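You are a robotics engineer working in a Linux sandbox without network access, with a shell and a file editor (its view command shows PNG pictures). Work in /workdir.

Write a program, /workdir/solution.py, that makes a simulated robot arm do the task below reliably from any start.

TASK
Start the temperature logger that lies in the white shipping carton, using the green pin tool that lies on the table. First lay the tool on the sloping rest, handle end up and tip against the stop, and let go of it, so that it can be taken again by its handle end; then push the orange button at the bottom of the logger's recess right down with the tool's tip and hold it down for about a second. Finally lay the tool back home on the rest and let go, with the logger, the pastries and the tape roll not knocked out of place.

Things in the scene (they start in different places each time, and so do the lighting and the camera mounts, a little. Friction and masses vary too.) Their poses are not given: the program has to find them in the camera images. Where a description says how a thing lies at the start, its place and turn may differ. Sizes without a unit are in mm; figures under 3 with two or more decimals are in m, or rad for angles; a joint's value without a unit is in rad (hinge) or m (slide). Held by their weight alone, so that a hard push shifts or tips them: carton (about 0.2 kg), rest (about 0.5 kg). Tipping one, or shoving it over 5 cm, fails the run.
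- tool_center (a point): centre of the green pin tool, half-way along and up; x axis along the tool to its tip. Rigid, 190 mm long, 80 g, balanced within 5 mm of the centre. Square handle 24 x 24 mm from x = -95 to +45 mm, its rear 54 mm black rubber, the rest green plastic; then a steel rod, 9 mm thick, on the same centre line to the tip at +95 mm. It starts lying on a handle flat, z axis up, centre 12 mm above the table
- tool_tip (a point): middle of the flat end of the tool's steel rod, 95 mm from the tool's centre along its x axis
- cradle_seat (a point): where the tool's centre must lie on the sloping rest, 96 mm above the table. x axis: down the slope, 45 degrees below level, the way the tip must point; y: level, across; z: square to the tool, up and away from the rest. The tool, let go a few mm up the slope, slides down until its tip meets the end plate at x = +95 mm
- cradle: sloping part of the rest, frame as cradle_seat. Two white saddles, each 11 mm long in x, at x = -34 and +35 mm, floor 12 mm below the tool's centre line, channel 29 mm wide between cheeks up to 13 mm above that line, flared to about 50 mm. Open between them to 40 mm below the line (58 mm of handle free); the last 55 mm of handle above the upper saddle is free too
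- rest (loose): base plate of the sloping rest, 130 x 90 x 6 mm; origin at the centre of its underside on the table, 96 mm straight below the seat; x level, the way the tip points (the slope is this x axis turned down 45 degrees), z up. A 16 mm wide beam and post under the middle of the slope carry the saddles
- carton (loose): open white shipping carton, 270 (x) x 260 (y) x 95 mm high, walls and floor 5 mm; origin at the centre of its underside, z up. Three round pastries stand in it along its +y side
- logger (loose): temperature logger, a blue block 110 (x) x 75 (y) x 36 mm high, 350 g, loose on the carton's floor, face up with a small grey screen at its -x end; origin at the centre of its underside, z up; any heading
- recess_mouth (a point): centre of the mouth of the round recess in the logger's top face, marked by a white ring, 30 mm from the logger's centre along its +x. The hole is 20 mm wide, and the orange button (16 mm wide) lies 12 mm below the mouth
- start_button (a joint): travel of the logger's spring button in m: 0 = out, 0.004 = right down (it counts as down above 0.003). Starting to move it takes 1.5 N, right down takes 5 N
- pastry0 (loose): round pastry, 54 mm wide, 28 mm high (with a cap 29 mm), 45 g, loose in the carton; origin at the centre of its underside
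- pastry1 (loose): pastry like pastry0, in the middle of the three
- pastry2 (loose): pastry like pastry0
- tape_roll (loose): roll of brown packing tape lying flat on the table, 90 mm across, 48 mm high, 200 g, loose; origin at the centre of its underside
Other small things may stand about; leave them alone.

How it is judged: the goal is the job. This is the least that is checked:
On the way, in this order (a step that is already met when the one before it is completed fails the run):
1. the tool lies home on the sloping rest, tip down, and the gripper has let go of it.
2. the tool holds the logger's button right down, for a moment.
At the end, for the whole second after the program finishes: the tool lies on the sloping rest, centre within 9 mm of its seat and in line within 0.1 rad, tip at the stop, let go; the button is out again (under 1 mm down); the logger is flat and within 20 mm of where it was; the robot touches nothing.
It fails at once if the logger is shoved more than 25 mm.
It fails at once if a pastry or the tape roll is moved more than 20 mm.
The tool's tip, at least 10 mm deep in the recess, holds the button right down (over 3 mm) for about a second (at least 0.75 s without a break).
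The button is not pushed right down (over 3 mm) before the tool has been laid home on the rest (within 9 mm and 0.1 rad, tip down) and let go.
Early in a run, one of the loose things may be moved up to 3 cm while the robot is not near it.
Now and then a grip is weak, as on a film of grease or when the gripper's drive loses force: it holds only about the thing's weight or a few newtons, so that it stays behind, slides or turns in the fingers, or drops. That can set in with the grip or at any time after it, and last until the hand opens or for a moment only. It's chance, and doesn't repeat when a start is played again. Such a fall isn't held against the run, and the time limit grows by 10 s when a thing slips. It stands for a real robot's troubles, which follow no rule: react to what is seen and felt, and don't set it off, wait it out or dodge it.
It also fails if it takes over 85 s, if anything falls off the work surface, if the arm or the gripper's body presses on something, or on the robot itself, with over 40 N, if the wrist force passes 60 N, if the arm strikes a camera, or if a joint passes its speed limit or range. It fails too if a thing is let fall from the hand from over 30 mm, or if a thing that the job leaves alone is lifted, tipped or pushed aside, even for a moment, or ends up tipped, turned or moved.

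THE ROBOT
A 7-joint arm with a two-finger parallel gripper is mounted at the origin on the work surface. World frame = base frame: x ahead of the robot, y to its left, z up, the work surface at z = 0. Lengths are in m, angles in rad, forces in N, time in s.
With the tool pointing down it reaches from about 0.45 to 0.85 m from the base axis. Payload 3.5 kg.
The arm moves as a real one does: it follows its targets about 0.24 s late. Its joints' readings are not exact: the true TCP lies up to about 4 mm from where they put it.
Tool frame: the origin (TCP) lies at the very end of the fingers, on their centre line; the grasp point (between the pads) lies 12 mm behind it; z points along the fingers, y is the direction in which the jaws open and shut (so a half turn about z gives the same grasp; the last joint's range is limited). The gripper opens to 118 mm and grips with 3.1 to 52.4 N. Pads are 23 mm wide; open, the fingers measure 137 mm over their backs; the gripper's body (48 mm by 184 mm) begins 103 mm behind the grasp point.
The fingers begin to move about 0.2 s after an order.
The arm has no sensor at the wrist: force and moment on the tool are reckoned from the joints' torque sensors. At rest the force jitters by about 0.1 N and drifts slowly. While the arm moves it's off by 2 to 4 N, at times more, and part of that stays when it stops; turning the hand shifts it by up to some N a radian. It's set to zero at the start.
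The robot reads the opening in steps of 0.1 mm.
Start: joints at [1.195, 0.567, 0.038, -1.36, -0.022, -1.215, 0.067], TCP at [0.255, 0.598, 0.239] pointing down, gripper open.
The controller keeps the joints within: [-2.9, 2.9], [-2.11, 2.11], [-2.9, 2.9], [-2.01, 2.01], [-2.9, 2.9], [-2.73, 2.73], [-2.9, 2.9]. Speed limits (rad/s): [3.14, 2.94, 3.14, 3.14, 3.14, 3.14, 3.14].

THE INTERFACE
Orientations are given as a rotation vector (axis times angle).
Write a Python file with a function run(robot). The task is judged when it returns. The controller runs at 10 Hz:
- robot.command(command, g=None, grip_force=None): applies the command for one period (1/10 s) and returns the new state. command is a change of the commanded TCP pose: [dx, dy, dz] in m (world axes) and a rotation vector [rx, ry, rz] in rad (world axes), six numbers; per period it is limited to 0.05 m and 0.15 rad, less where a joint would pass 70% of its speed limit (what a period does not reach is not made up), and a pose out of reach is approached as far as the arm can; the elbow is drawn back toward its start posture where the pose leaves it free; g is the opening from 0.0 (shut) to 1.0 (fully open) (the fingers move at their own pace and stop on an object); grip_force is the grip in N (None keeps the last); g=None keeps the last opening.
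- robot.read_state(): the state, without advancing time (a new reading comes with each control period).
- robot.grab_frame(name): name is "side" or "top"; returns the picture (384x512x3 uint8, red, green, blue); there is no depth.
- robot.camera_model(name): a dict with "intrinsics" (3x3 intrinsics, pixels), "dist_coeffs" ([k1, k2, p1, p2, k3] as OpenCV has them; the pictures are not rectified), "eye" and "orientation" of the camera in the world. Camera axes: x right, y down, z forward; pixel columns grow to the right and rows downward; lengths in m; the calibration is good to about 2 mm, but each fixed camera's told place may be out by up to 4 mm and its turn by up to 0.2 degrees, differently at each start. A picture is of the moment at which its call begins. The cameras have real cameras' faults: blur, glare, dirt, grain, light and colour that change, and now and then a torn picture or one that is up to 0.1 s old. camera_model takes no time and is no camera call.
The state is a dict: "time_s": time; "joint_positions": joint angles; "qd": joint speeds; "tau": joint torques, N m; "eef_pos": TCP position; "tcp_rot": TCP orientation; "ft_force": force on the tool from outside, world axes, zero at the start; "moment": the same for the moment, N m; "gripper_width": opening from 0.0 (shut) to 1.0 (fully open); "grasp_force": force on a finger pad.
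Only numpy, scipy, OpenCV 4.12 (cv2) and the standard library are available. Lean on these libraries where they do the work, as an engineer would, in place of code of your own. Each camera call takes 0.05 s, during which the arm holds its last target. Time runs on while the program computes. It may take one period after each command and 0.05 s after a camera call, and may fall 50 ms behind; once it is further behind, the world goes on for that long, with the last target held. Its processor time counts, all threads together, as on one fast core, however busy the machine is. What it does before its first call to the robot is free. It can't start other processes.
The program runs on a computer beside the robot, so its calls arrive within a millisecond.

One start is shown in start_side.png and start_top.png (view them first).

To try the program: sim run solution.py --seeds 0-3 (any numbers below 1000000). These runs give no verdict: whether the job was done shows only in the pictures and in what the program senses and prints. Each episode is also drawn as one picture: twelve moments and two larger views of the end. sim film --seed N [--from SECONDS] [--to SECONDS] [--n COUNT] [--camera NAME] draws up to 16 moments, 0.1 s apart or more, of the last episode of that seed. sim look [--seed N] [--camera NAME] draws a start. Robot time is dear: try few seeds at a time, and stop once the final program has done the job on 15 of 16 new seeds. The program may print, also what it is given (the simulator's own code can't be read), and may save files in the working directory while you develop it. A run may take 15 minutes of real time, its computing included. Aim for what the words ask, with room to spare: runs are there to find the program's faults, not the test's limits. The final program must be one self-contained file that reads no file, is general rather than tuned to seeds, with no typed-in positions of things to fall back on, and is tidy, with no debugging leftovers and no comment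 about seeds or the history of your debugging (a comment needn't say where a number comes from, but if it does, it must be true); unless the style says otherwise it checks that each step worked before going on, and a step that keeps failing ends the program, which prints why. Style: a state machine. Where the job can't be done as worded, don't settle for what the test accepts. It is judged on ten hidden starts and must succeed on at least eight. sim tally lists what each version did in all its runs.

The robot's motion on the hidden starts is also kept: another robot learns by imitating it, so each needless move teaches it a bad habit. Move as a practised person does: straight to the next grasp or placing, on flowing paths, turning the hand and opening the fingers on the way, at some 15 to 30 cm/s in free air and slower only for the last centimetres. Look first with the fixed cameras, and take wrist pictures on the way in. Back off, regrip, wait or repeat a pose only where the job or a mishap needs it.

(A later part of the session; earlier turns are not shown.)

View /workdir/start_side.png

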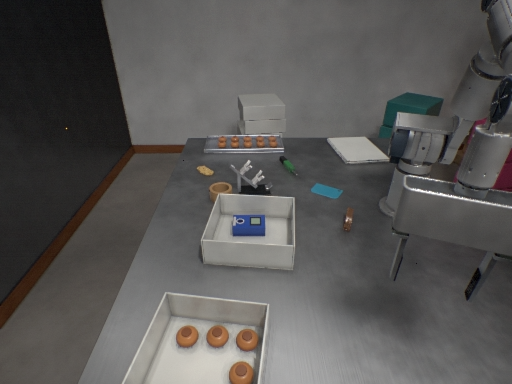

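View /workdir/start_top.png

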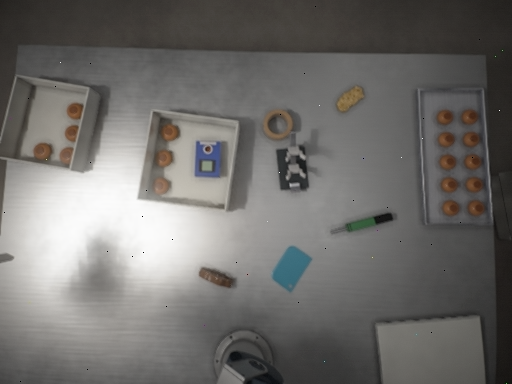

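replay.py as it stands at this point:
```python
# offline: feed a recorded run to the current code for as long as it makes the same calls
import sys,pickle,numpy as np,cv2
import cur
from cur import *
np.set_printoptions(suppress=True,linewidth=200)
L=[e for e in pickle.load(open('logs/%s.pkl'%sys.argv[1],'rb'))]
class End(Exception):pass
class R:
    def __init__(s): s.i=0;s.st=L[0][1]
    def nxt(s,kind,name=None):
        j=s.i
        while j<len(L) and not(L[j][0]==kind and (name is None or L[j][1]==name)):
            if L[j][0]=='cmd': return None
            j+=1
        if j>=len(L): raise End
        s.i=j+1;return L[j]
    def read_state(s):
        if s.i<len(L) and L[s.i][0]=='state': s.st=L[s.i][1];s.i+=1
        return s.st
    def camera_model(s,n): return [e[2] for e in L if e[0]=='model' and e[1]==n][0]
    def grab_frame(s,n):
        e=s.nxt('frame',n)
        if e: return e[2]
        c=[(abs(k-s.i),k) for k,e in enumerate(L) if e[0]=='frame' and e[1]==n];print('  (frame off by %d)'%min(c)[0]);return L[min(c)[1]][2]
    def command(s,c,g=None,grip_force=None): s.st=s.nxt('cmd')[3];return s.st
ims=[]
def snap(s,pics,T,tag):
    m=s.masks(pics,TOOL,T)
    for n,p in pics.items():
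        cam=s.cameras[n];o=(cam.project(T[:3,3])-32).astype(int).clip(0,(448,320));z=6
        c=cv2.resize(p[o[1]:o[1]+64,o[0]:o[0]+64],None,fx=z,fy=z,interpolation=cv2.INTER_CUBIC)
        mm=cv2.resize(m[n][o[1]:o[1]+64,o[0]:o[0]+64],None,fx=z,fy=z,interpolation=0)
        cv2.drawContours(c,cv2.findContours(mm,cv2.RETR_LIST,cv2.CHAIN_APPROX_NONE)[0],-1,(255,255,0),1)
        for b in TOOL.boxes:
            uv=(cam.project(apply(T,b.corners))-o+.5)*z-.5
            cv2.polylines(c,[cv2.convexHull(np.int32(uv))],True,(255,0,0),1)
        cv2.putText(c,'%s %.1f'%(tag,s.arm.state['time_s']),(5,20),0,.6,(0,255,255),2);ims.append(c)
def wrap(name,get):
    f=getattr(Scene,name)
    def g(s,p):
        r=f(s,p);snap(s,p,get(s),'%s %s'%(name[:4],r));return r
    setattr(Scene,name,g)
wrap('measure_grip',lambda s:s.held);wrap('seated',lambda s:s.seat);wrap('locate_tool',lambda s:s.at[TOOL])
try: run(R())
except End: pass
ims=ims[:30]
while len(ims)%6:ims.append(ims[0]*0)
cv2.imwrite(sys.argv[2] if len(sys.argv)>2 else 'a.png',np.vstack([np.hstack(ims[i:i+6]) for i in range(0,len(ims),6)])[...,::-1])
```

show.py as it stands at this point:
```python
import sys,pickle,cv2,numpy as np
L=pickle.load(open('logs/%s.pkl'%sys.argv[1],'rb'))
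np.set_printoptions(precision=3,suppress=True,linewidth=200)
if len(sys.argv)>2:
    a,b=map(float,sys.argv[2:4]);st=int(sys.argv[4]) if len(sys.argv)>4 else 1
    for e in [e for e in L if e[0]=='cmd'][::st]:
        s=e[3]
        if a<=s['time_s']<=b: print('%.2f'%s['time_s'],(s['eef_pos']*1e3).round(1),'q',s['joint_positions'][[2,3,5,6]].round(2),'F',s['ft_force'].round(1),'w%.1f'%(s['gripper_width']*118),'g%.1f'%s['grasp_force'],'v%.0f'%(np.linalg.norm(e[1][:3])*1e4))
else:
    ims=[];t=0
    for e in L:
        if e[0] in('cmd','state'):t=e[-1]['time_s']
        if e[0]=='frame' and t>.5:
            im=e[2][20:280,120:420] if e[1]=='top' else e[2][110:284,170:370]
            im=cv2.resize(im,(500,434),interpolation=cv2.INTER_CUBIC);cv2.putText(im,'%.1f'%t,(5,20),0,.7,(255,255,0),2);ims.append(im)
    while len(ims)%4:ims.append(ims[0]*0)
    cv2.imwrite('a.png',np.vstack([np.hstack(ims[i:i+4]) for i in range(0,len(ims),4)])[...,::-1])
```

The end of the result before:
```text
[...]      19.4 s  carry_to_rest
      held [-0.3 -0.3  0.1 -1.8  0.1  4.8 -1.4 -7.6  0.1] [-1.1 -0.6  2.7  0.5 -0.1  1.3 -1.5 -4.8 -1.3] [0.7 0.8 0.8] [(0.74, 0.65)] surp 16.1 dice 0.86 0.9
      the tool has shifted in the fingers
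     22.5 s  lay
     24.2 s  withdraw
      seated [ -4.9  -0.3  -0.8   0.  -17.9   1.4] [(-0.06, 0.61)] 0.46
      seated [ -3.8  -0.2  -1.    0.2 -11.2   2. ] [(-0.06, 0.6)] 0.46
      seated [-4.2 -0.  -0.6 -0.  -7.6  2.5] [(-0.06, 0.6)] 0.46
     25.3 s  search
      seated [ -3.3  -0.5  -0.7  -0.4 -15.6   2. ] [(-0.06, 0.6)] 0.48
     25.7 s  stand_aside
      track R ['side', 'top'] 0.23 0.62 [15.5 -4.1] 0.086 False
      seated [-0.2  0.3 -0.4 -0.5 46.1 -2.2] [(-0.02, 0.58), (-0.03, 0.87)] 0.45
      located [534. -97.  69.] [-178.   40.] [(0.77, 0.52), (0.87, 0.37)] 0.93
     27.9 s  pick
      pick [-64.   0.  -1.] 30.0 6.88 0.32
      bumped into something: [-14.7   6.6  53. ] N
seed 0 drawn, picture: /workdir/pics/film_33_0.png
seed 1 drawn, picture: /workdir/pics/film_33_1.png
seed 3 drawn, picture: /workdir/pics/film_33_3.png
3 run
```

```bash
cd /workdir; export OPENBLAS_NUM_THREADS=1; sed -i 's/ims=ims\[:30\]/ims=ims[:24]/' replay.py; python3 replay.py 15106 a.png >/dev/null; python3 replay.py 44492 b.png >/dev/null; python3 show.py 15106 10.8 14.5 2; echo; python3 show.py 15106 24.2 26.4; echo; python3 show.py 44492 22.4 24.6
```

View /workdir/a.png

View /workdir/b.png

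```text
10.97 [470.6 -72.9 179.3] q [ 0.13 -1.94 -0.89 -0.27] F [-3.8  0.7  0.7] w23.8 g37.3 v48
11.18 [470.6 -73.3 169.4] q [ 0.1  -1.95 -0.86 -0.28] F [-4.1 -1.3  2.5] w23.8 g37.2 v50
11.38 [469.9 -73.  159.4] q [ 0.08 -1.96 -0.84 -0.28] F [-4.4  0.1  3.3] w23.8 g37.2 v34
11.57 [470.2 -72.8 151.7] q [ 0.06 -1.96 -0.82 -0.29] F [-4.7 -0.4  1.9] w23.8 g37.2 v1
11.78 [470.7 -73.  149.3] q [ 0.05 -1.96 -0.81 -0.3 ] F [-4.2 -1.2 -1.4] w23.8 g37.2 v2
11.97 [469.4 -72.8 148.6] q [ 0.04 -1.96 -0.81 -0.3 ] F [-3.6 -1.3  0.4] w50.2 g0.0 v2
12.28 [470.2 -73.1 148.6] q [ 0.02 -1.96 -0.81 -0.31] F [-4.7 -0.4  0.9] w52.0 g0.0 v4
12.47 [470.2 -72.  148.6] q [ 0.02 -1.92 -0.88 -0.29] F [-4.3  0.3  1.5] w52.0 g0.0 v17
12.68 [468.9 -72.  145.7] q [ 0.02 -1.83 -1.02 -0.25] F [-3.6  1.1  2.6] w52.0 g0.0 v16
12.88 [466.4 -74.2 142.7] q [ 0.02 -1.72 -1.18 -0.21] F [-2.9  0.8  1.4] w52.0 g0.0 v15
13.07 [464.  -76.4 140.6] q [ 0.02 -1.61 -1.35 -0.18] F [-2.2  1.5  1.1] w52.0 g0.0 v13
13.28 [462.4 -76.5 138.2] q [ 0.03 -1.51 -1.51 -0.16] F [0.2 1.8 2. ] w52.0 g0.0 v5
13.47 [461.3 -76.5 136.2] q [ 0.03 -1.45 -1.61 -0.15] F [0.1 2.1 2.3] w52.0 g0.0 v0
13.68 [461.8 -76.1 137.8] q [ 0.03 -1.42 -1.65 -0.15] F [-0.2  0.9  0.8] w52.0 g0.0 v5
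13.88 [462.2 -75.2 138.9] q [ 0.03 -1.42 -1.66 -0.15] F [-0.9  0.8 -0.6] w23.8 g37.5 v4
14.38 [462.3 -73.9 138.9] q [ 0.03 -1.42 -1.66 -0.15] F [-2.5  0.1  0.1] w23.8 g37.6 v139

24.43 [467.6 -70.8 210.7] q [-0.02 -1.31 -1.82 -0.15] F [-2.   1.1  1.1] w23.7 g37.6 v118
24.52 [467.8 -70.8 207.3] q [-0.02 -1.32 -1.81 -0.15] F [-0.3  0.8  1.1] w23.7 g37.6 v142
24.62 [467.5 -70.9 198.6] q [-0.02 -1.32 -1.8  -0.15] F [0.1 0.6 0.9] w23.7 g37.6 v35
24.73 [466.8 -71.1 189.7] q [-0.01 -1.33 -1.78 -0.15] F [-1.1  0.5  1. ] w23.7 g37.6 v37
24.82 [466.6 -71.3 183.5] q [-0.01 -1.34 -1.77 -0.14] F [-1.1  1.1  0.4] w23.7 g37.6 v49
24.93 [466.7 -71.4 178.7] q [-0.01 -1.34 -1.76 -0.14] F [-0.3  1.   0.1] w23.7 g37.6 v50
25.02 [466.7 -71.4 174. ] q [-0.01 -1.34 -1.76 -0.14] F [-0.2  0.5  1.2] w23.7 g37.6 v50
25.12 [466.7 -71.5 169. ] q [-0.01 -1.35 -1.75 -0.14] F [-0.   1.5  1.9] w23.7 g37.6 v51
25.23 [466.6 -71.7 163.9] q [-0.01 -1.35 -1.74 -0.14] F [-1.1  2.   1.5] w23.7 g37.6 v50
25.32 [465.4 -72.2 159.9] q [-0.01 -1.35 -1.73 -0.14] F [-2.6  0.8  5.5] w23.7 g37.6 v49
25.43 [466.  -72.2 154.2] q [-0.01 -1.36 -1.72 -0.13] F [-2.5  0.   3.7] w23.7 g37.6 v38
25.52 [466.2 -72.  149.4] q [-0.   -1.36 -1.71 -0.13] F [-1.7  0.   3. ] w23.7 g37.6 v12
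25.62 [466.2 -72.2 146.1] q [-0.   -1.36 -1.71 -0.13] F [-2.   0.2  4. ] w23.7 g37.6 v1
25.73 [466.9 -72.2 143.7] q [-0.   -1.36 -1.7  -0.13] F [0.8 0.8 1.7] w23.7 g37.6 v2
25.82 [466.7 -72.3 143.2] q [-0.   -1.36 -1.7  -0.13] F [0.1 1.6 2.3] w23.7 g37.6 v4
25.93 [466.6 -72.2 143.1] q [ 0.   -1.36 -1.7  -0.13] F [-0.2  1.9  1.7] w33.4 g0.0 v2
26.02 [466.6 -72.2 143. ] q [ 0.   -1.36 -1.7  -0.13] F [0.2 1.2 1.6] w35.6 g0.0 v27
26.12 [466.6 -72.3 142.9] q [ 0.   -1.36 -1.7  -0.13] F [-0.2  1.   1.4] w36.0 g0.0 v82
26.23 [465.9 -72.4 144. ] q [ 0.   -1.36 -1.71 -0.13] F [ 0.6  1.7 -0.3] w36.0 g0.0 v140
26.32 [463.2 -72.4 151.9] q [ 0.   -1.36 -1.72 -0.13] F [-0.2  1.7 -1.5] w36.0 g0.0 v168

22.41 [604.  -95.2 203.4] q [ 0.16 -1.1  -1.68  0.07] F [-0.7 -1.5 -1.1] w23.8 g37.9 v5
22.66 [604.1 -96.1 202.5] q [ 0.16 -1.1  -1.68  0.06] F [-0.7 -2.3 -1.9] w23.8 g37.9 v97
22.76 [603.6 -97.7 201.2] q [ 0.16 -1.1  -1.68  0.06] F [ 0.  -2.  -1.2] w23.8 g37.9 v151
22.86 [606.4 -99.3 194. ] q [ 0.16 -1.11 -1.66  0.06] F [ 1.5 -2.7 -2.2] w23.8 g37.9 v56
22.96 [606.  -98.8 183.6] q [ 0.15 -1.12 -1.64  0.06] F [ 1.  -3.1 -2. ] w23.8 g37.9 v31
23.06 [605.8 -97.5 176. ] q [ 0.15 -1.13 -1.63  0.06] F [ 1.6 -2.3 -2.2] w23.8 g37.9 v48
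23.16 [605.9 -96.8 170.7] q [ 0.15 -1.14 -1.62  0.06] F [ 0.  -1.8 -3. ] w23.8 g37.9 v50
23.26 [606.  -96.4 165.8] q [ 0.14 -1.14 -1.61  0.06] F [ 1.3 -2.3 -1.8] w23.8 g37.9 v51
23.36 [605.9 -96.1 160.7] q [ 0.14 -1.15 -1.6   0.06] F [ 0.8 -3.7 -1.3] w23.8 g37.9 v51
23.46 [605.7 -95.8 155.6] q [ 0.14 -1.15 -1.59  0.06] F [-0.2 -2.2 -0. ] w23.8 g37.9 v51
23.56 [605.2 -95.8 150.7] q [ 0.14 -1.16 -1.58  0.06] F [-1.3 -2.9 -0.6] w23.8 g37.9 v50
23.66 [605.7 -95.6 145.3] q [ 0.14 -1.16 -1.57  0.06] F [ 0.1 -1.9 -0.3] w23.8 g37.9 v42
23.76 [605.7 -95.5 140.5] q [ 0.13 -1.16 -1.56  0.06] F [-1.9 -2.3  0.6] w23.8 g37.9 v17
23.86 [605.7 -95.5 136.9] q [ 0.13 -1.17 -1.55  0.06] F [-2.5 -2.1  3.2] w23.8 g37.9 v1
23.96 [605.9 -95.3 134.6] q [ 0.13 -1.17 -1.55  0.06] F [-0.6 -1.6  1. ] w23.8 g37.9 v1
24.06 [605.8 -95.3 133.8] q [ 0.13 -1.17 -1.55  0.06] F [-0.4 -2.   1.4] w23.8 g37.9 v3
24.16 [606.4 -95.7 133.2] q [ 0.13 -1.17 -1.54  0.06] F [-0.4 -1.9 -1.7] w33.4 g0.0 v2
24.26 [606.3 -95.9 133.2] q [ 0.13 -1.17 -1.54  0.06] F [-1.  -1.5 -1.2] w35.6 g0.0 v28
24.36 [606.2 -95.6 133.2] q [ 0.13 -1.17 -1.54  0.06] F [-1.  -1.1 -1.2] w36.0 g0.0 v82
24.46 [604.9 -95.3 133.7] q [ 0.13 -1.17 -1.55  0.06] F [ 0.4 -2.9 -2.4] w36.0 g0.0 v140
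24.56 [603.  -95.1 139.9] q [ 0.13 -1.16 -1.57  0.06] F [-0.5 -1.7 -4.4] w36.0 g0.0 v168
```

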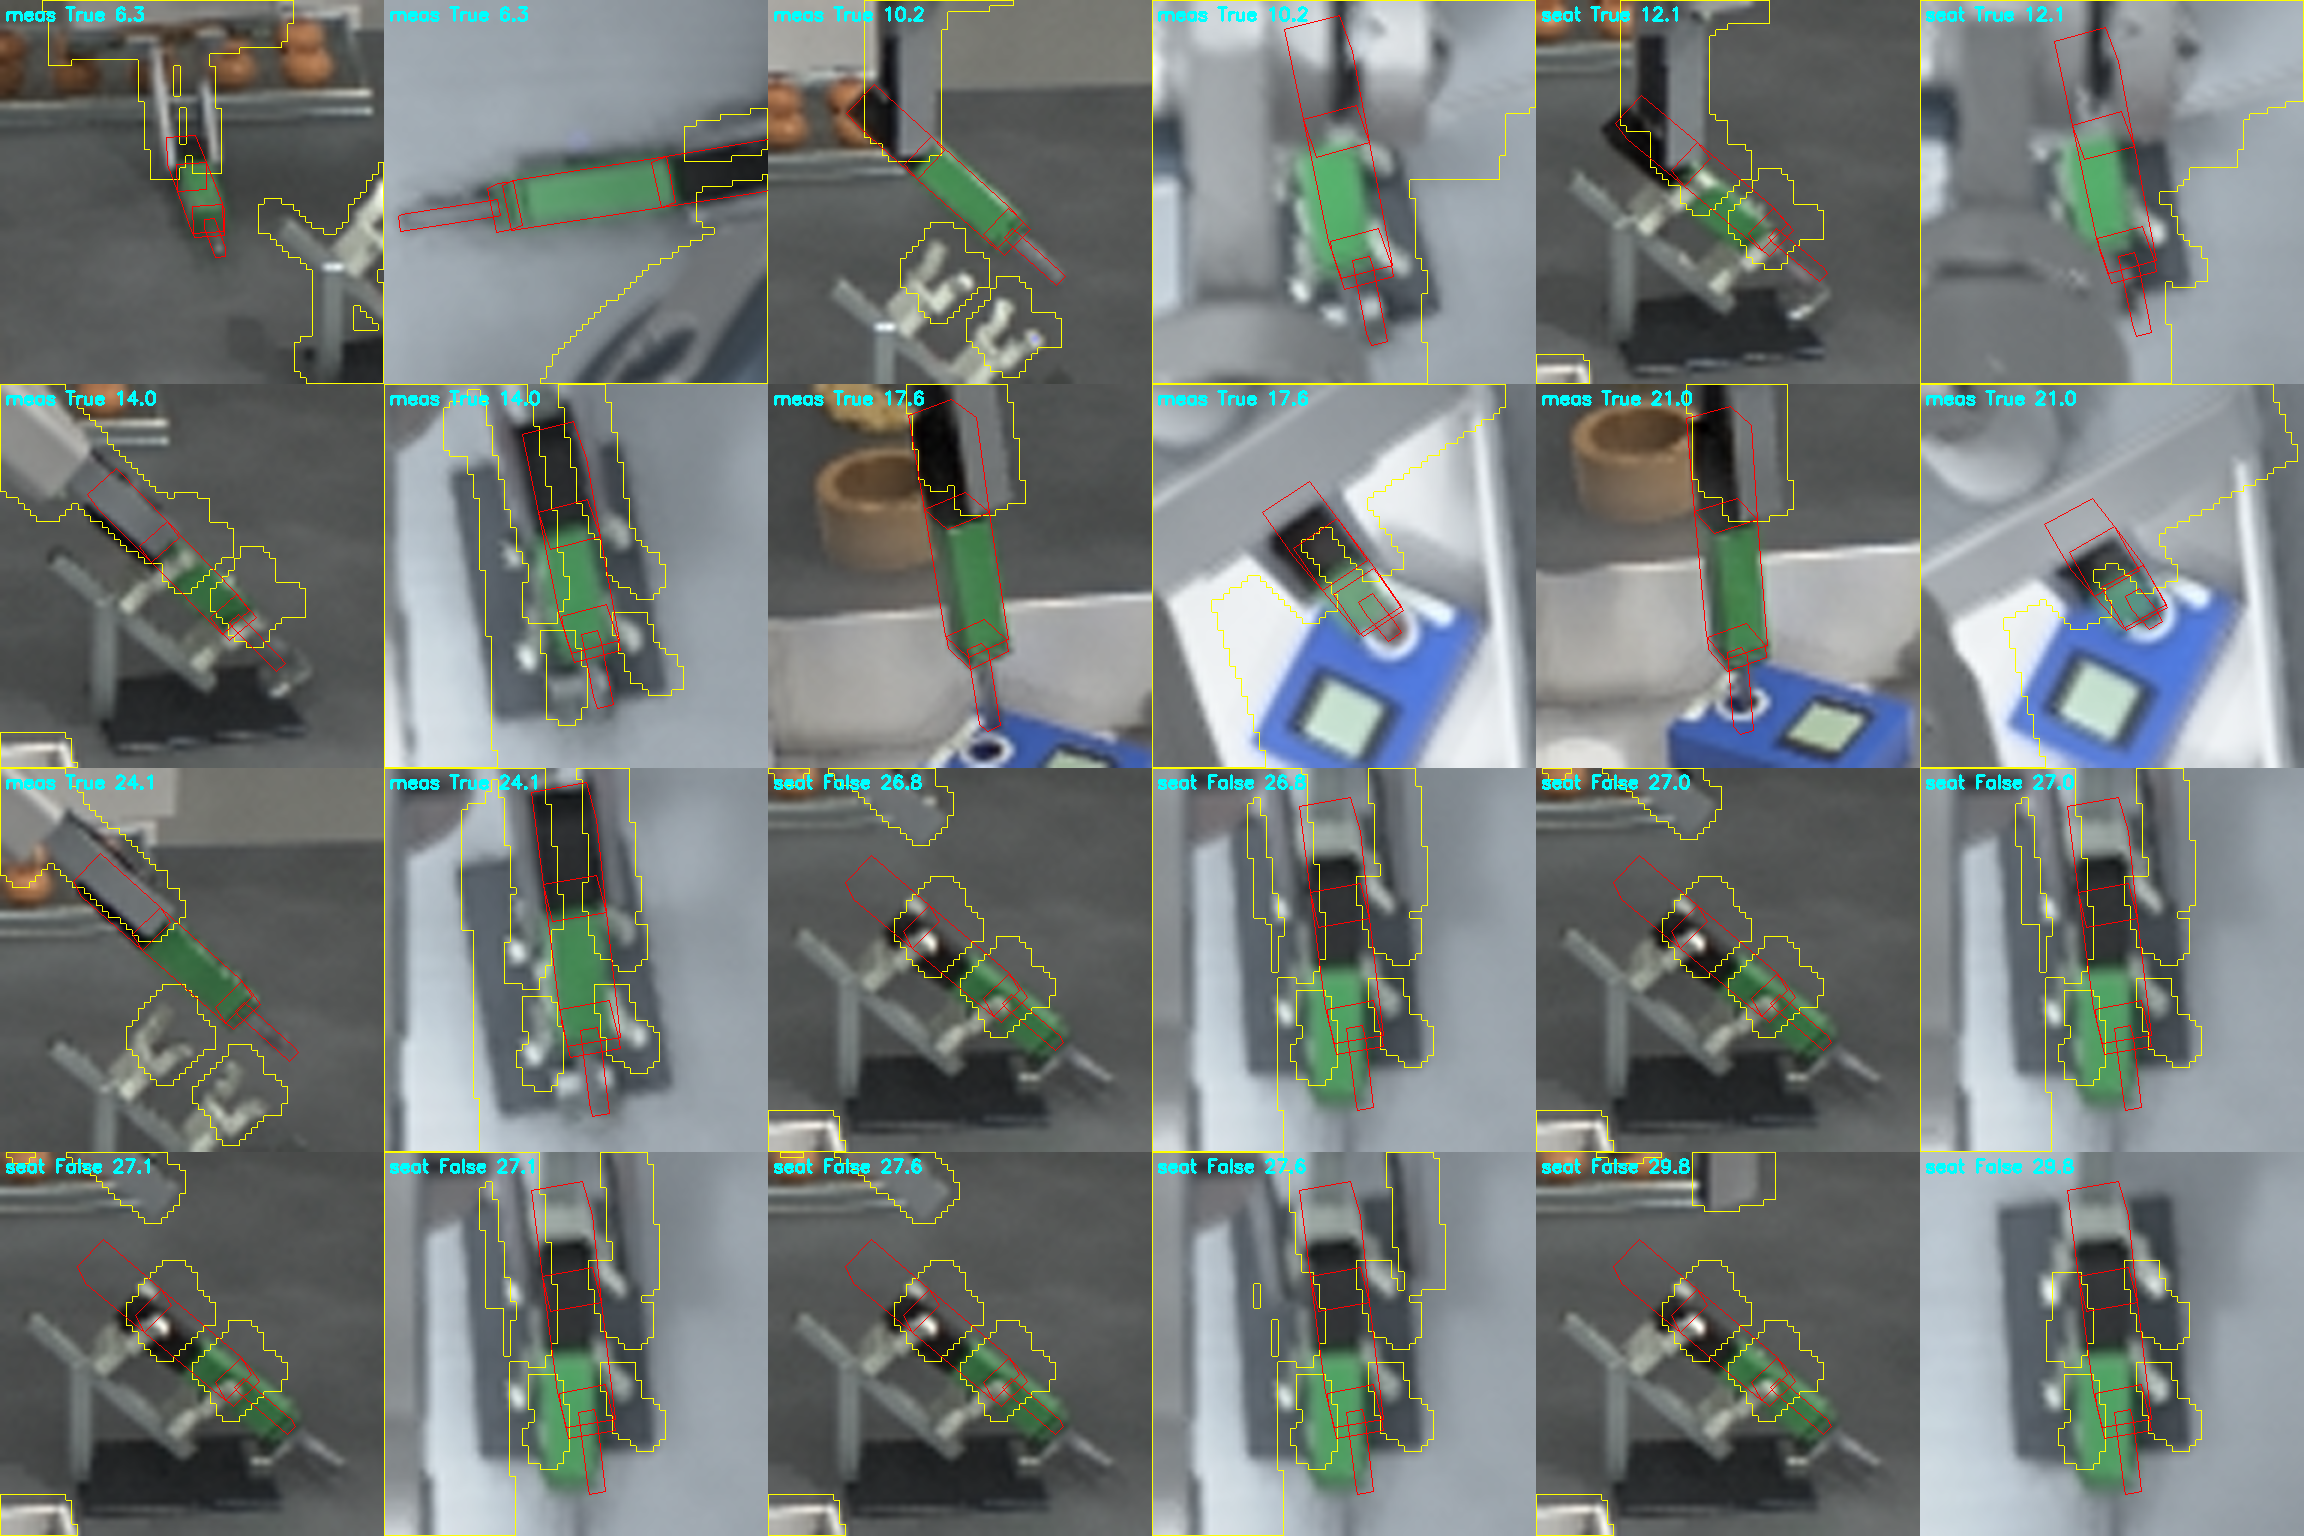

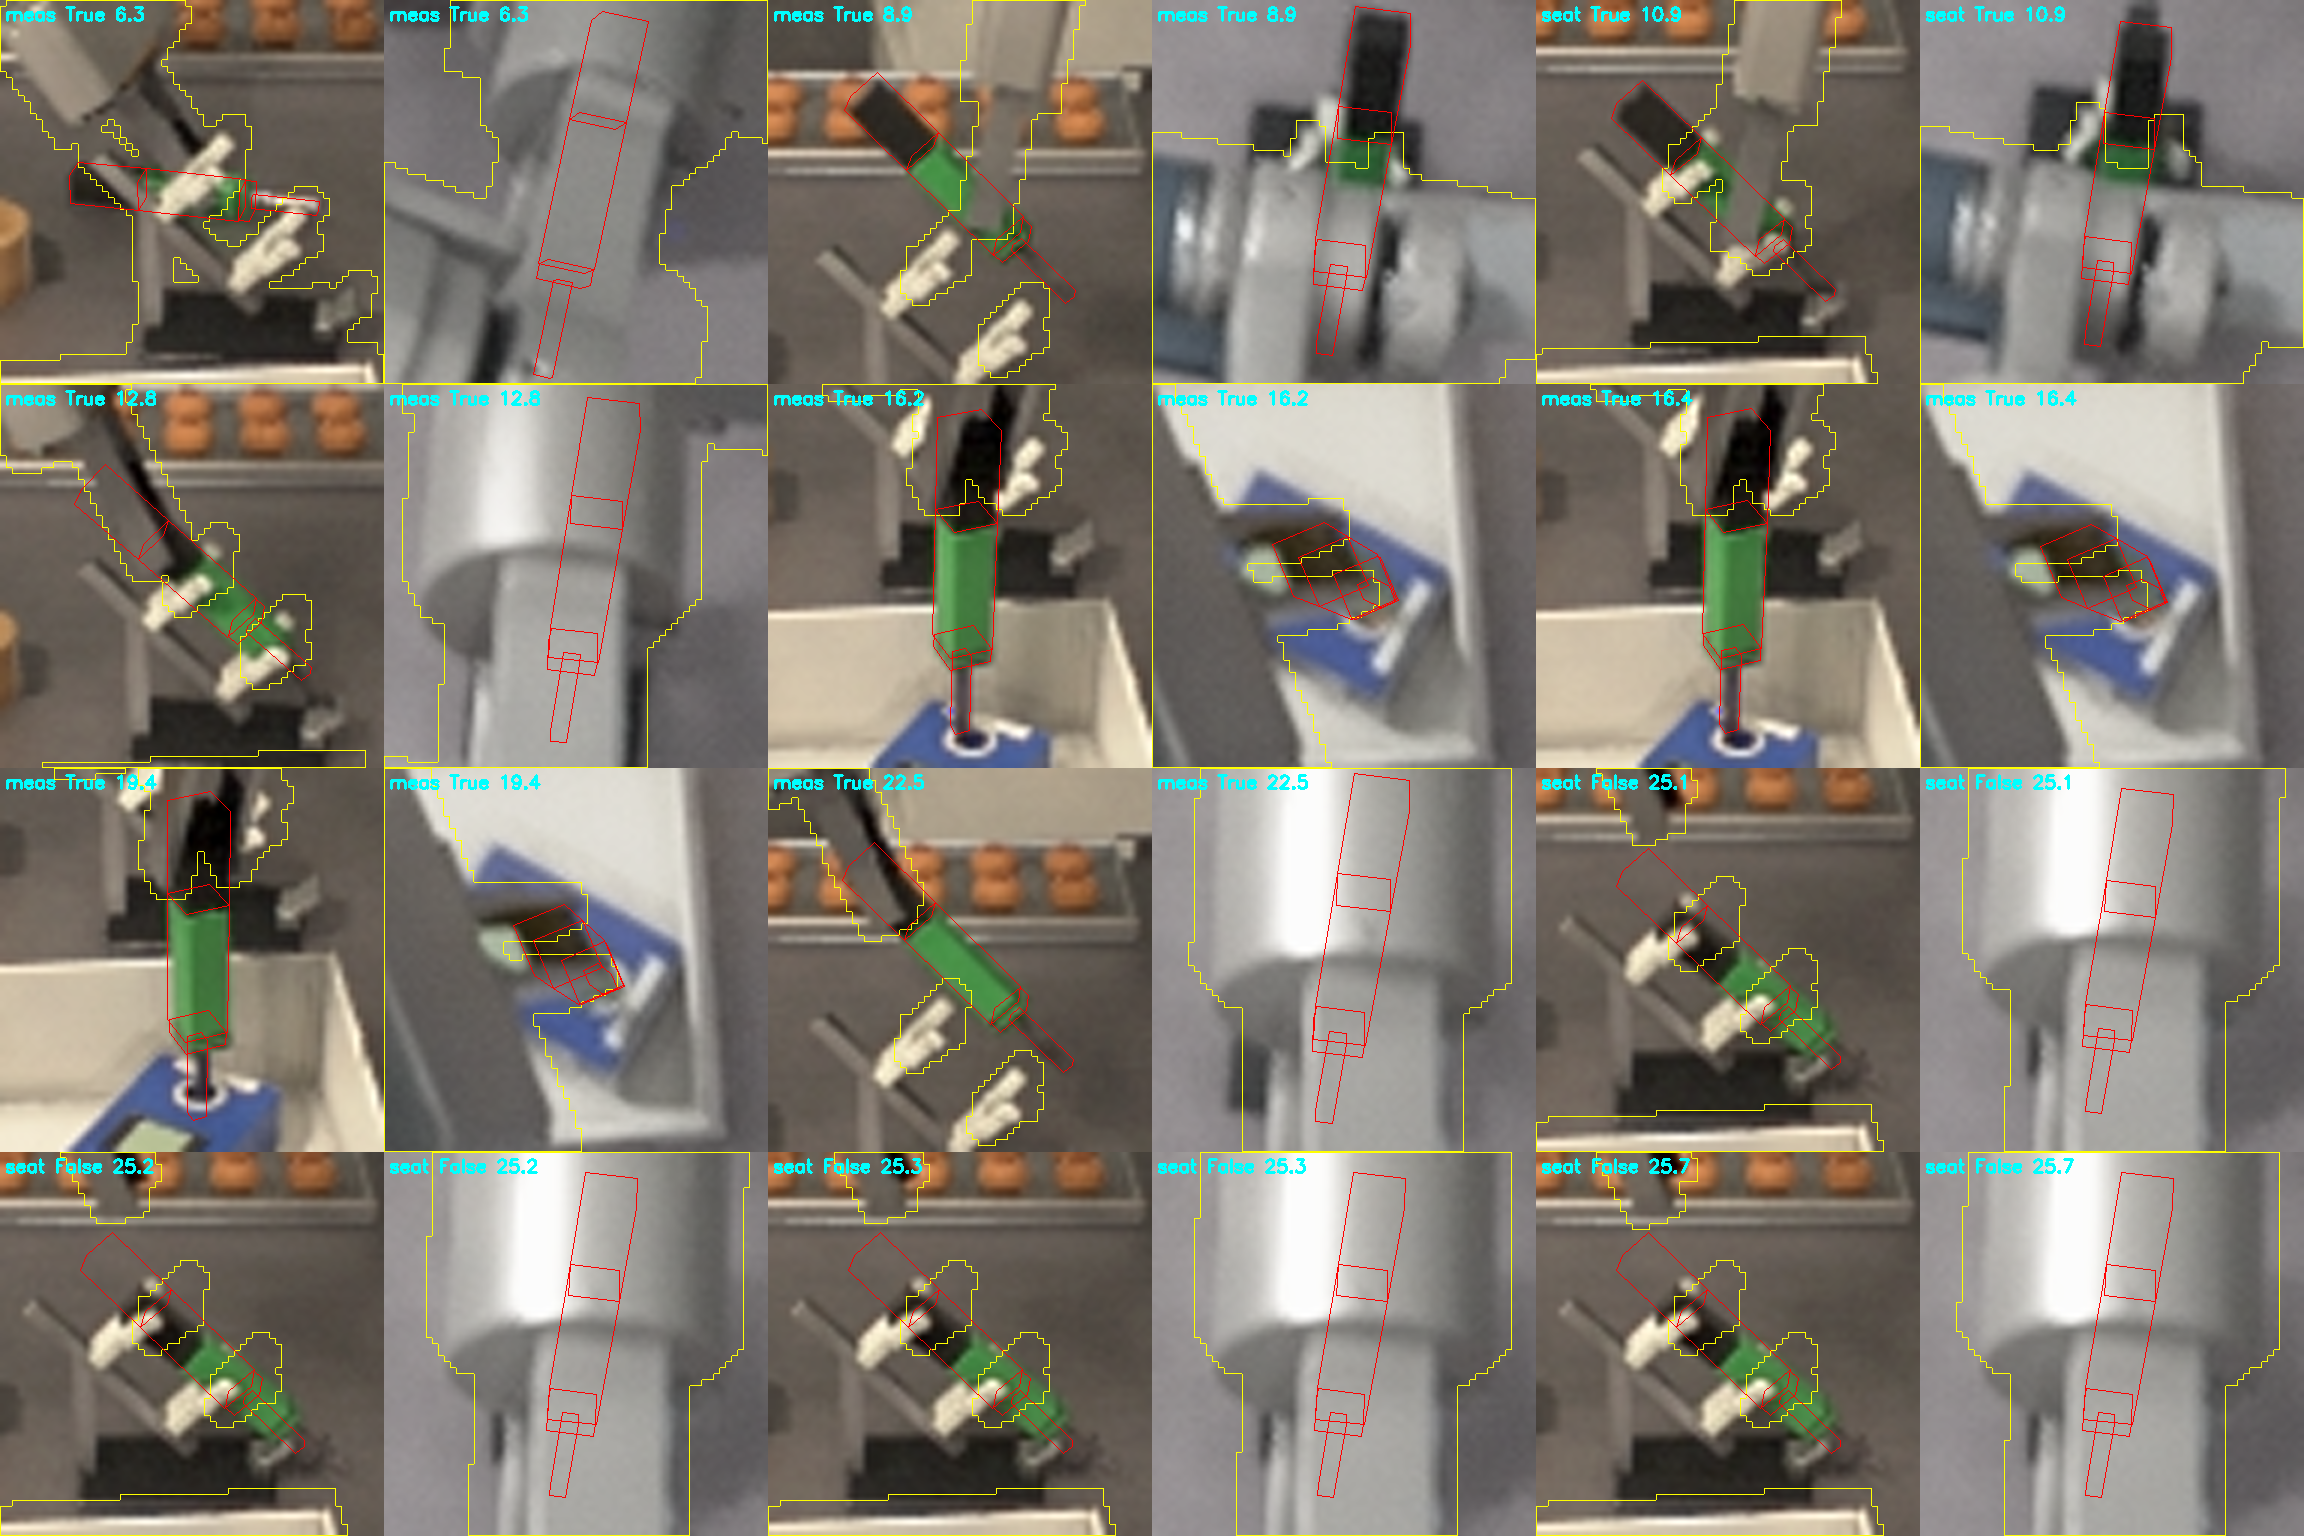

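```bash
cd /workdir; sim film --seed 3 --from 23.2 --to 24.7 --n 16; python3 - <<'E'
import cv2,glob,os
f=max(glob.glob('pics/part*'),key=os.path.getmtime);im=cv2.imread(f);print(im.shape)
import numpy as np
h,w=im.shape[0]//4,im.shape[1]//4
t=[cv2.resize(im[r*h:(r+1)*h,c*w:(c+1)*w][int(h*.36):int(h*.6),int(w*.42):int(w*.6)],(400,400),interpolation=cv2.INTER_CUBIC) for r in range(4) for c in range(4)]
cv2.imwrite('a.png',np.vstack([np.hstack(t[i:i+4]) for i in range(0,16,4)]))
E
```

View /workdir/a.png

```text
picture: /workdir/pics/part_1_3.png
(900, 1200, 3)
```

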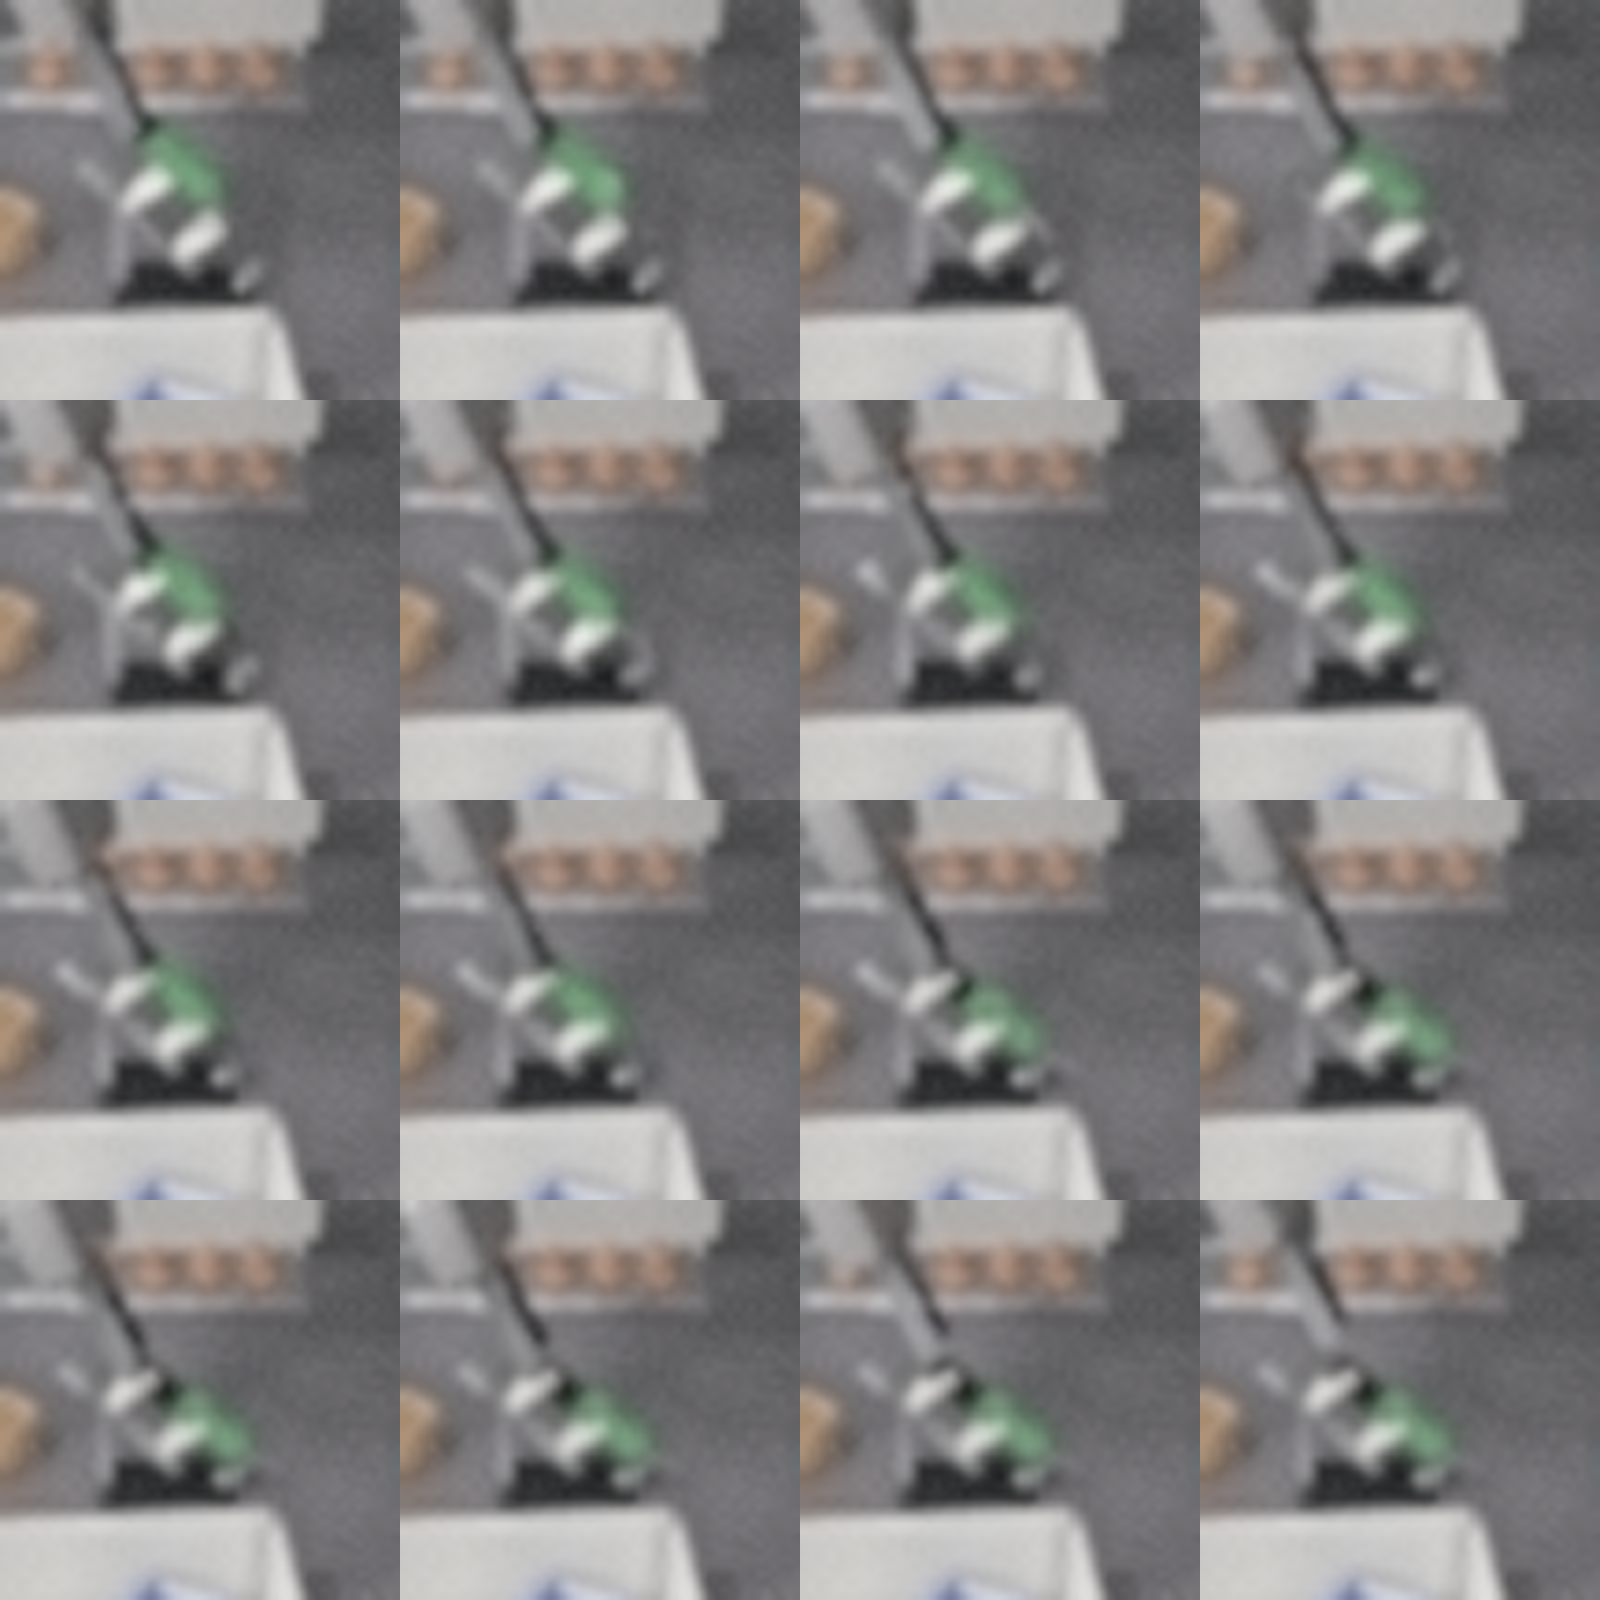

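```bash
cd /workdir; python3 show.py 44492 9.6 13.3;python3 show.py 44492 15.5 16.3; python3 replay.py 44492 | grep -n "" | sed -n 20,32p | cut -c1-50; cat > z.py <<'E'
import pickle,cv2,numpy as np,sys
L=pickle.load(open('logs/%s.pkl'%sys.argv[1],'rb'));ims=[];u,v=int(sys.argv[2]),int(sys.argv[3]);ts=list(map(float,sys.argv[5:]))
for e in L:
    if e[0] in('cmd','state'):t=e[-1]['time_s']
    if e[0]=='frame' and e[1]==sys.argv[4] and ts and t>=ts[0]:
        ts.pop(0);c=cv2.resize(e[2][v-35:v+35,u-30:u+30],None,fx=8,fy=8,interpolation=cv2.INTER_CUBIC);c=(255*(c/255)**.65).astype('uint8');cv2.putText(c,'%.1f'%t,(5,20),0,.7,(0,255,255),2)
        for k in range(0,560,80):c[k]=c[k]//2+60;c[:,min(k,479)]=c[:,min(k,479)]//2+60
        ims.append(c)
while len(ims)%4:ims.append(ims[0]*0)
cv2.imwrite('a.png',np.vstack([np.hstack(ims[i:i+4]) for i in range(0,len(ims),4)])[...,::-1])
E
python3 z.py 44492 257 185 side 0 8.6 10.6 12.5 13.5 22.3 24.9 27.5
```

View /workdir/a.png

```text
9.67 [544.7 -89.4 119.4] q [-0.08 -1.92 -0.58 -0.07] F [ 0.3 -2.6 -1.3] w23.9 g37.6 v50
9.77 [545.4 -89.5 114.8] q [-0.08 -1.92 -0.57 -0.07] F [ 0.1 -2.7 -0.7] w23.9 g37.6 v50
9.87 [546.2 -89.5 109.9] q [-0.08 -1.93 -0.56 -0.07] F [-0.5 -2.6 -1.8] w23.9 g37.6 v49
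9.97 [547.  -89.6 104.9] q [-0.08 -1.93 -0.55 -0.07] F [-0.9 -3.  -0.1] w23.9 g37.6 v50
10.07 [547.8 -89.7 100. ] q [-0.08 -1.93 -0.54 -0.08] F [-0.5 -1.4 -2.5] w23.9 g37.6 v44
10.17 [548.5 -89.7  95.3] q [-0.08 -1.93 -0.53 -0.08] F [ 0.2 -2.6 -0.3] w23.9 g37.6 v23
10.27 [549.1 -89.8  91.4] q [-0.08 -1.93 -0.52 -0.08] F [ 0.1 -4.1 -2.1] w23.9 g37.6 v3
10.37 [549.5 -89.8  89. ] q [-0.08 -1.93 -0.51 -0.08] F [-1.5 -3.1 -2.2] w23.9 g37.6 v2
10.47 [549.7 -89.7  88. ] q [-0.08 -1.93 -0.51 -0.08] F [-3.4 -2.3 -0.3] w23.9 g37.6 v2
10.57 [550.2 -89.7  87.8] q [-0.08 -1.93 -0.51 -0.08] F [-1.5 -2.  -0.9] w38.2 g0.0 v2
10.67 [550.2 -89.9  87.7] q [-0.08 -1.93 -0.51 -0.08] F [-1.  -2.2 -1.2] w60.4 g0.0 v1
10.77 [550.  -90.3  87.6] q [-0.08 -1.93 -0.51 -0.09] F [-0.6 -2.4 -1.5] w78.5 g0.0 v1
11.05 [549.9 -90.4  87.3] q [-0.08 -1.93 -0.51 -0.09] F [-0.7 -2.1 -0.6] w82.0 g0.0 v14
11.15 [549.  -90.2  86.6] q [-0.08 -1.93 -0.51 -0.09] F [-0.  -3.7 -1.4] w82.0 g0.0 v43
11.25 [549.  -89.4  87.4] q [-0.08 -1.91 -0.54 -0.08] F [-1.1 -2.1 -2.8] w82.0 g0.0 v79
11.35 [552.4 -90.8  90.3] q [-0.08 -1.87 -0.61 -0.07] F [-2.  -1.4 -2.9] w82.0 g0.0 v91
11.45 [557.7 -91.8  94.2] q [-0.07 -1.8  -0.71 -0.06] F [-1.4 -1.3 -2.7] w82.0 g0.0 v92
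11.55 [564.5 -91.8  98.7] q [-0.06 -1.72 -0.83 -0.05] F [-0.4 -3.2 -1.6] w82.0 g0.0 v93
11.65 [571.5 -92.1 103.8] q [-0.05 -1.63 -0.95 -0.04] F [-0.2 -2.  -2.5] w82.0 g0.0 v94
11.75 [578.7 -92.6 109.4] q [-0.03 -1.53 -1.09 -0.02] F [ 0.2 -2.7 -3.1] w82.0 g0.0 v91
11.85 [585.8 -93.1 115.3] q [-0.01 -1.43 -1.22 -0.01] F [ 0.1 -2.1 -3. ] w82.0 g0.0 v71
11.95 [592.3 -93.7 120.4] q [ 0.01 -1.33 -1.34  0.  ] F [ 1.2 -2.2 -2.7] w82.0 g0.0 v38
12.05 [597.1 -94.3 124.2] q [ 0.03 -1.25 -1.44  0.01] F [-1.1 -3.2 -2.6] w82.0 g0.0 v9
12.15 [599.9 -94.8 126.8] q [ 0.04 -1.2  -1.5   0.02] F [-0.4 -2.2 -4.1] w82.0 g0.0 v0
12.25 [601.2 -95.2 128.8] q [ 0.05 -1.17 -1.53  0.02] F [-0.1 -3.1 -3.8] w82.0 g0.0 v0
12.35 [602.2 -95.7 131.3] q [ 0.06 -1.16 -1.55  0.02] F [-0.9 -2.7 -3.3] w82.0 g0.0 v10
12.45 [603.2 -95.7 133.4] q [ 0.06 -1.15 -1.56  0.02] F [-0.9 -2.6 -3.1] w67.7 g0.0 v2
12.55 [603.7 -95.7 134.3] q [ 0.06 -1.15 -1.56  0.03] F [-1.5 -1.6 -3.9] w45.5 g0.0 v3
12.65 [603.9 -95.5 134.5] q [ 0.06 -1.15 -1.56  0.03] F [-1.2 -0.2 -3.7] w23.8 g38.4 v3
12.97 [604.  -95.6 134.4] q [ 0.07 -1.15 -1.56  0.03] F [-2.1 -1.4 -2.2] w23.8 g38.0 v80
13.07 [603.5 -95.6 135.1] q [ 0.07 -1.14 -1.57  0.03] F [-0.7 -1.6 -6. ] w23.8 g38.0 v216
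13.17 [602.8 -95.5 143.2] q [ 0.07 -1.14 -1.59  0.03] F [-1.  -1.4 -5.3] w23.8 g38.0 v272
13.27 [603.6 -95.7 161.8] q [ 0.08 -1.12 -1.62  0.03] F [-1.6 -2.4 -5.6] w23.8 g38.0 v190
15.52 [566.7 161.7 234.8] q [-0.31 -1.58 -1.06  1.75] F [-0.4 -2.9 -0.8] w23.8 g38.0 v150
15.62 [566.2 161.6 218.7] q [-0.31 -1.6  -1.03  1.77] F [-0.2 -1.7  0.6] w23.8 g38.0 v98
15.72 [566.1 160.9 204.4] q [-0.31 -1.62 -1.    1.79] F [ 0.2 -3.8 -2.6] w23.8 g38.0 v39
15.82 [566.4 159.3 195. ] q [-0.31 -1.63 -0.98  1.8 ] F [-4.7 -1.2 38.4] w23.8 g38.0 v4
15.92 [568.9 158.7 194.1] q [-0.31 -1.63 -0.98  1.8 ] F [-6.  -0.4 39.8] w23.8 g38.0 v171
16.02 [569.1 158.5 194.2] q [-0.31 -1.63 -0.98  1.8 ] F [-6.6 -1.  33. ] w23.8 g38.1 v0
16.12 [568.3 158.6 194.6] q [-0.31 -1.63 -0.98  1.8 ] F [-3.6 -1.3 14.8] w23.8 g37.9 v0
20:  bumped into something: [-4.1  2.5 39.9] N
21: 16.0 s  assess
22:  held [ 0.3 -0.2  0.1 29.  -0.1 -2.5  0.6 38.6
23:  the tool has shifted in the fingers
24: 16.2 s  aim
25:  held [ 0.2  0.  -0.   0.5 -0.1 -0.7  0.2 11.3
26:  track R ['top'] 0.82 0.82 [ 0.2 -0.5] 0.001 F
27: 16.4 s  press
28:  contact [ -0.1  -1.2 -14.8] [-1.2 -0.5  8.4]
29:  hold [13, 14, 15, 17, 18, 20, 21, 22, 23] [  
30:  DEV  held [ -0.8  -0.3  -0.2  -1.4  -0.    2.
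31: 19.4 s  carry_to_rest
32:  held [-0.3 -0.3  0.1 -1.8  0.1  4.8 -1.4 -7.6
```

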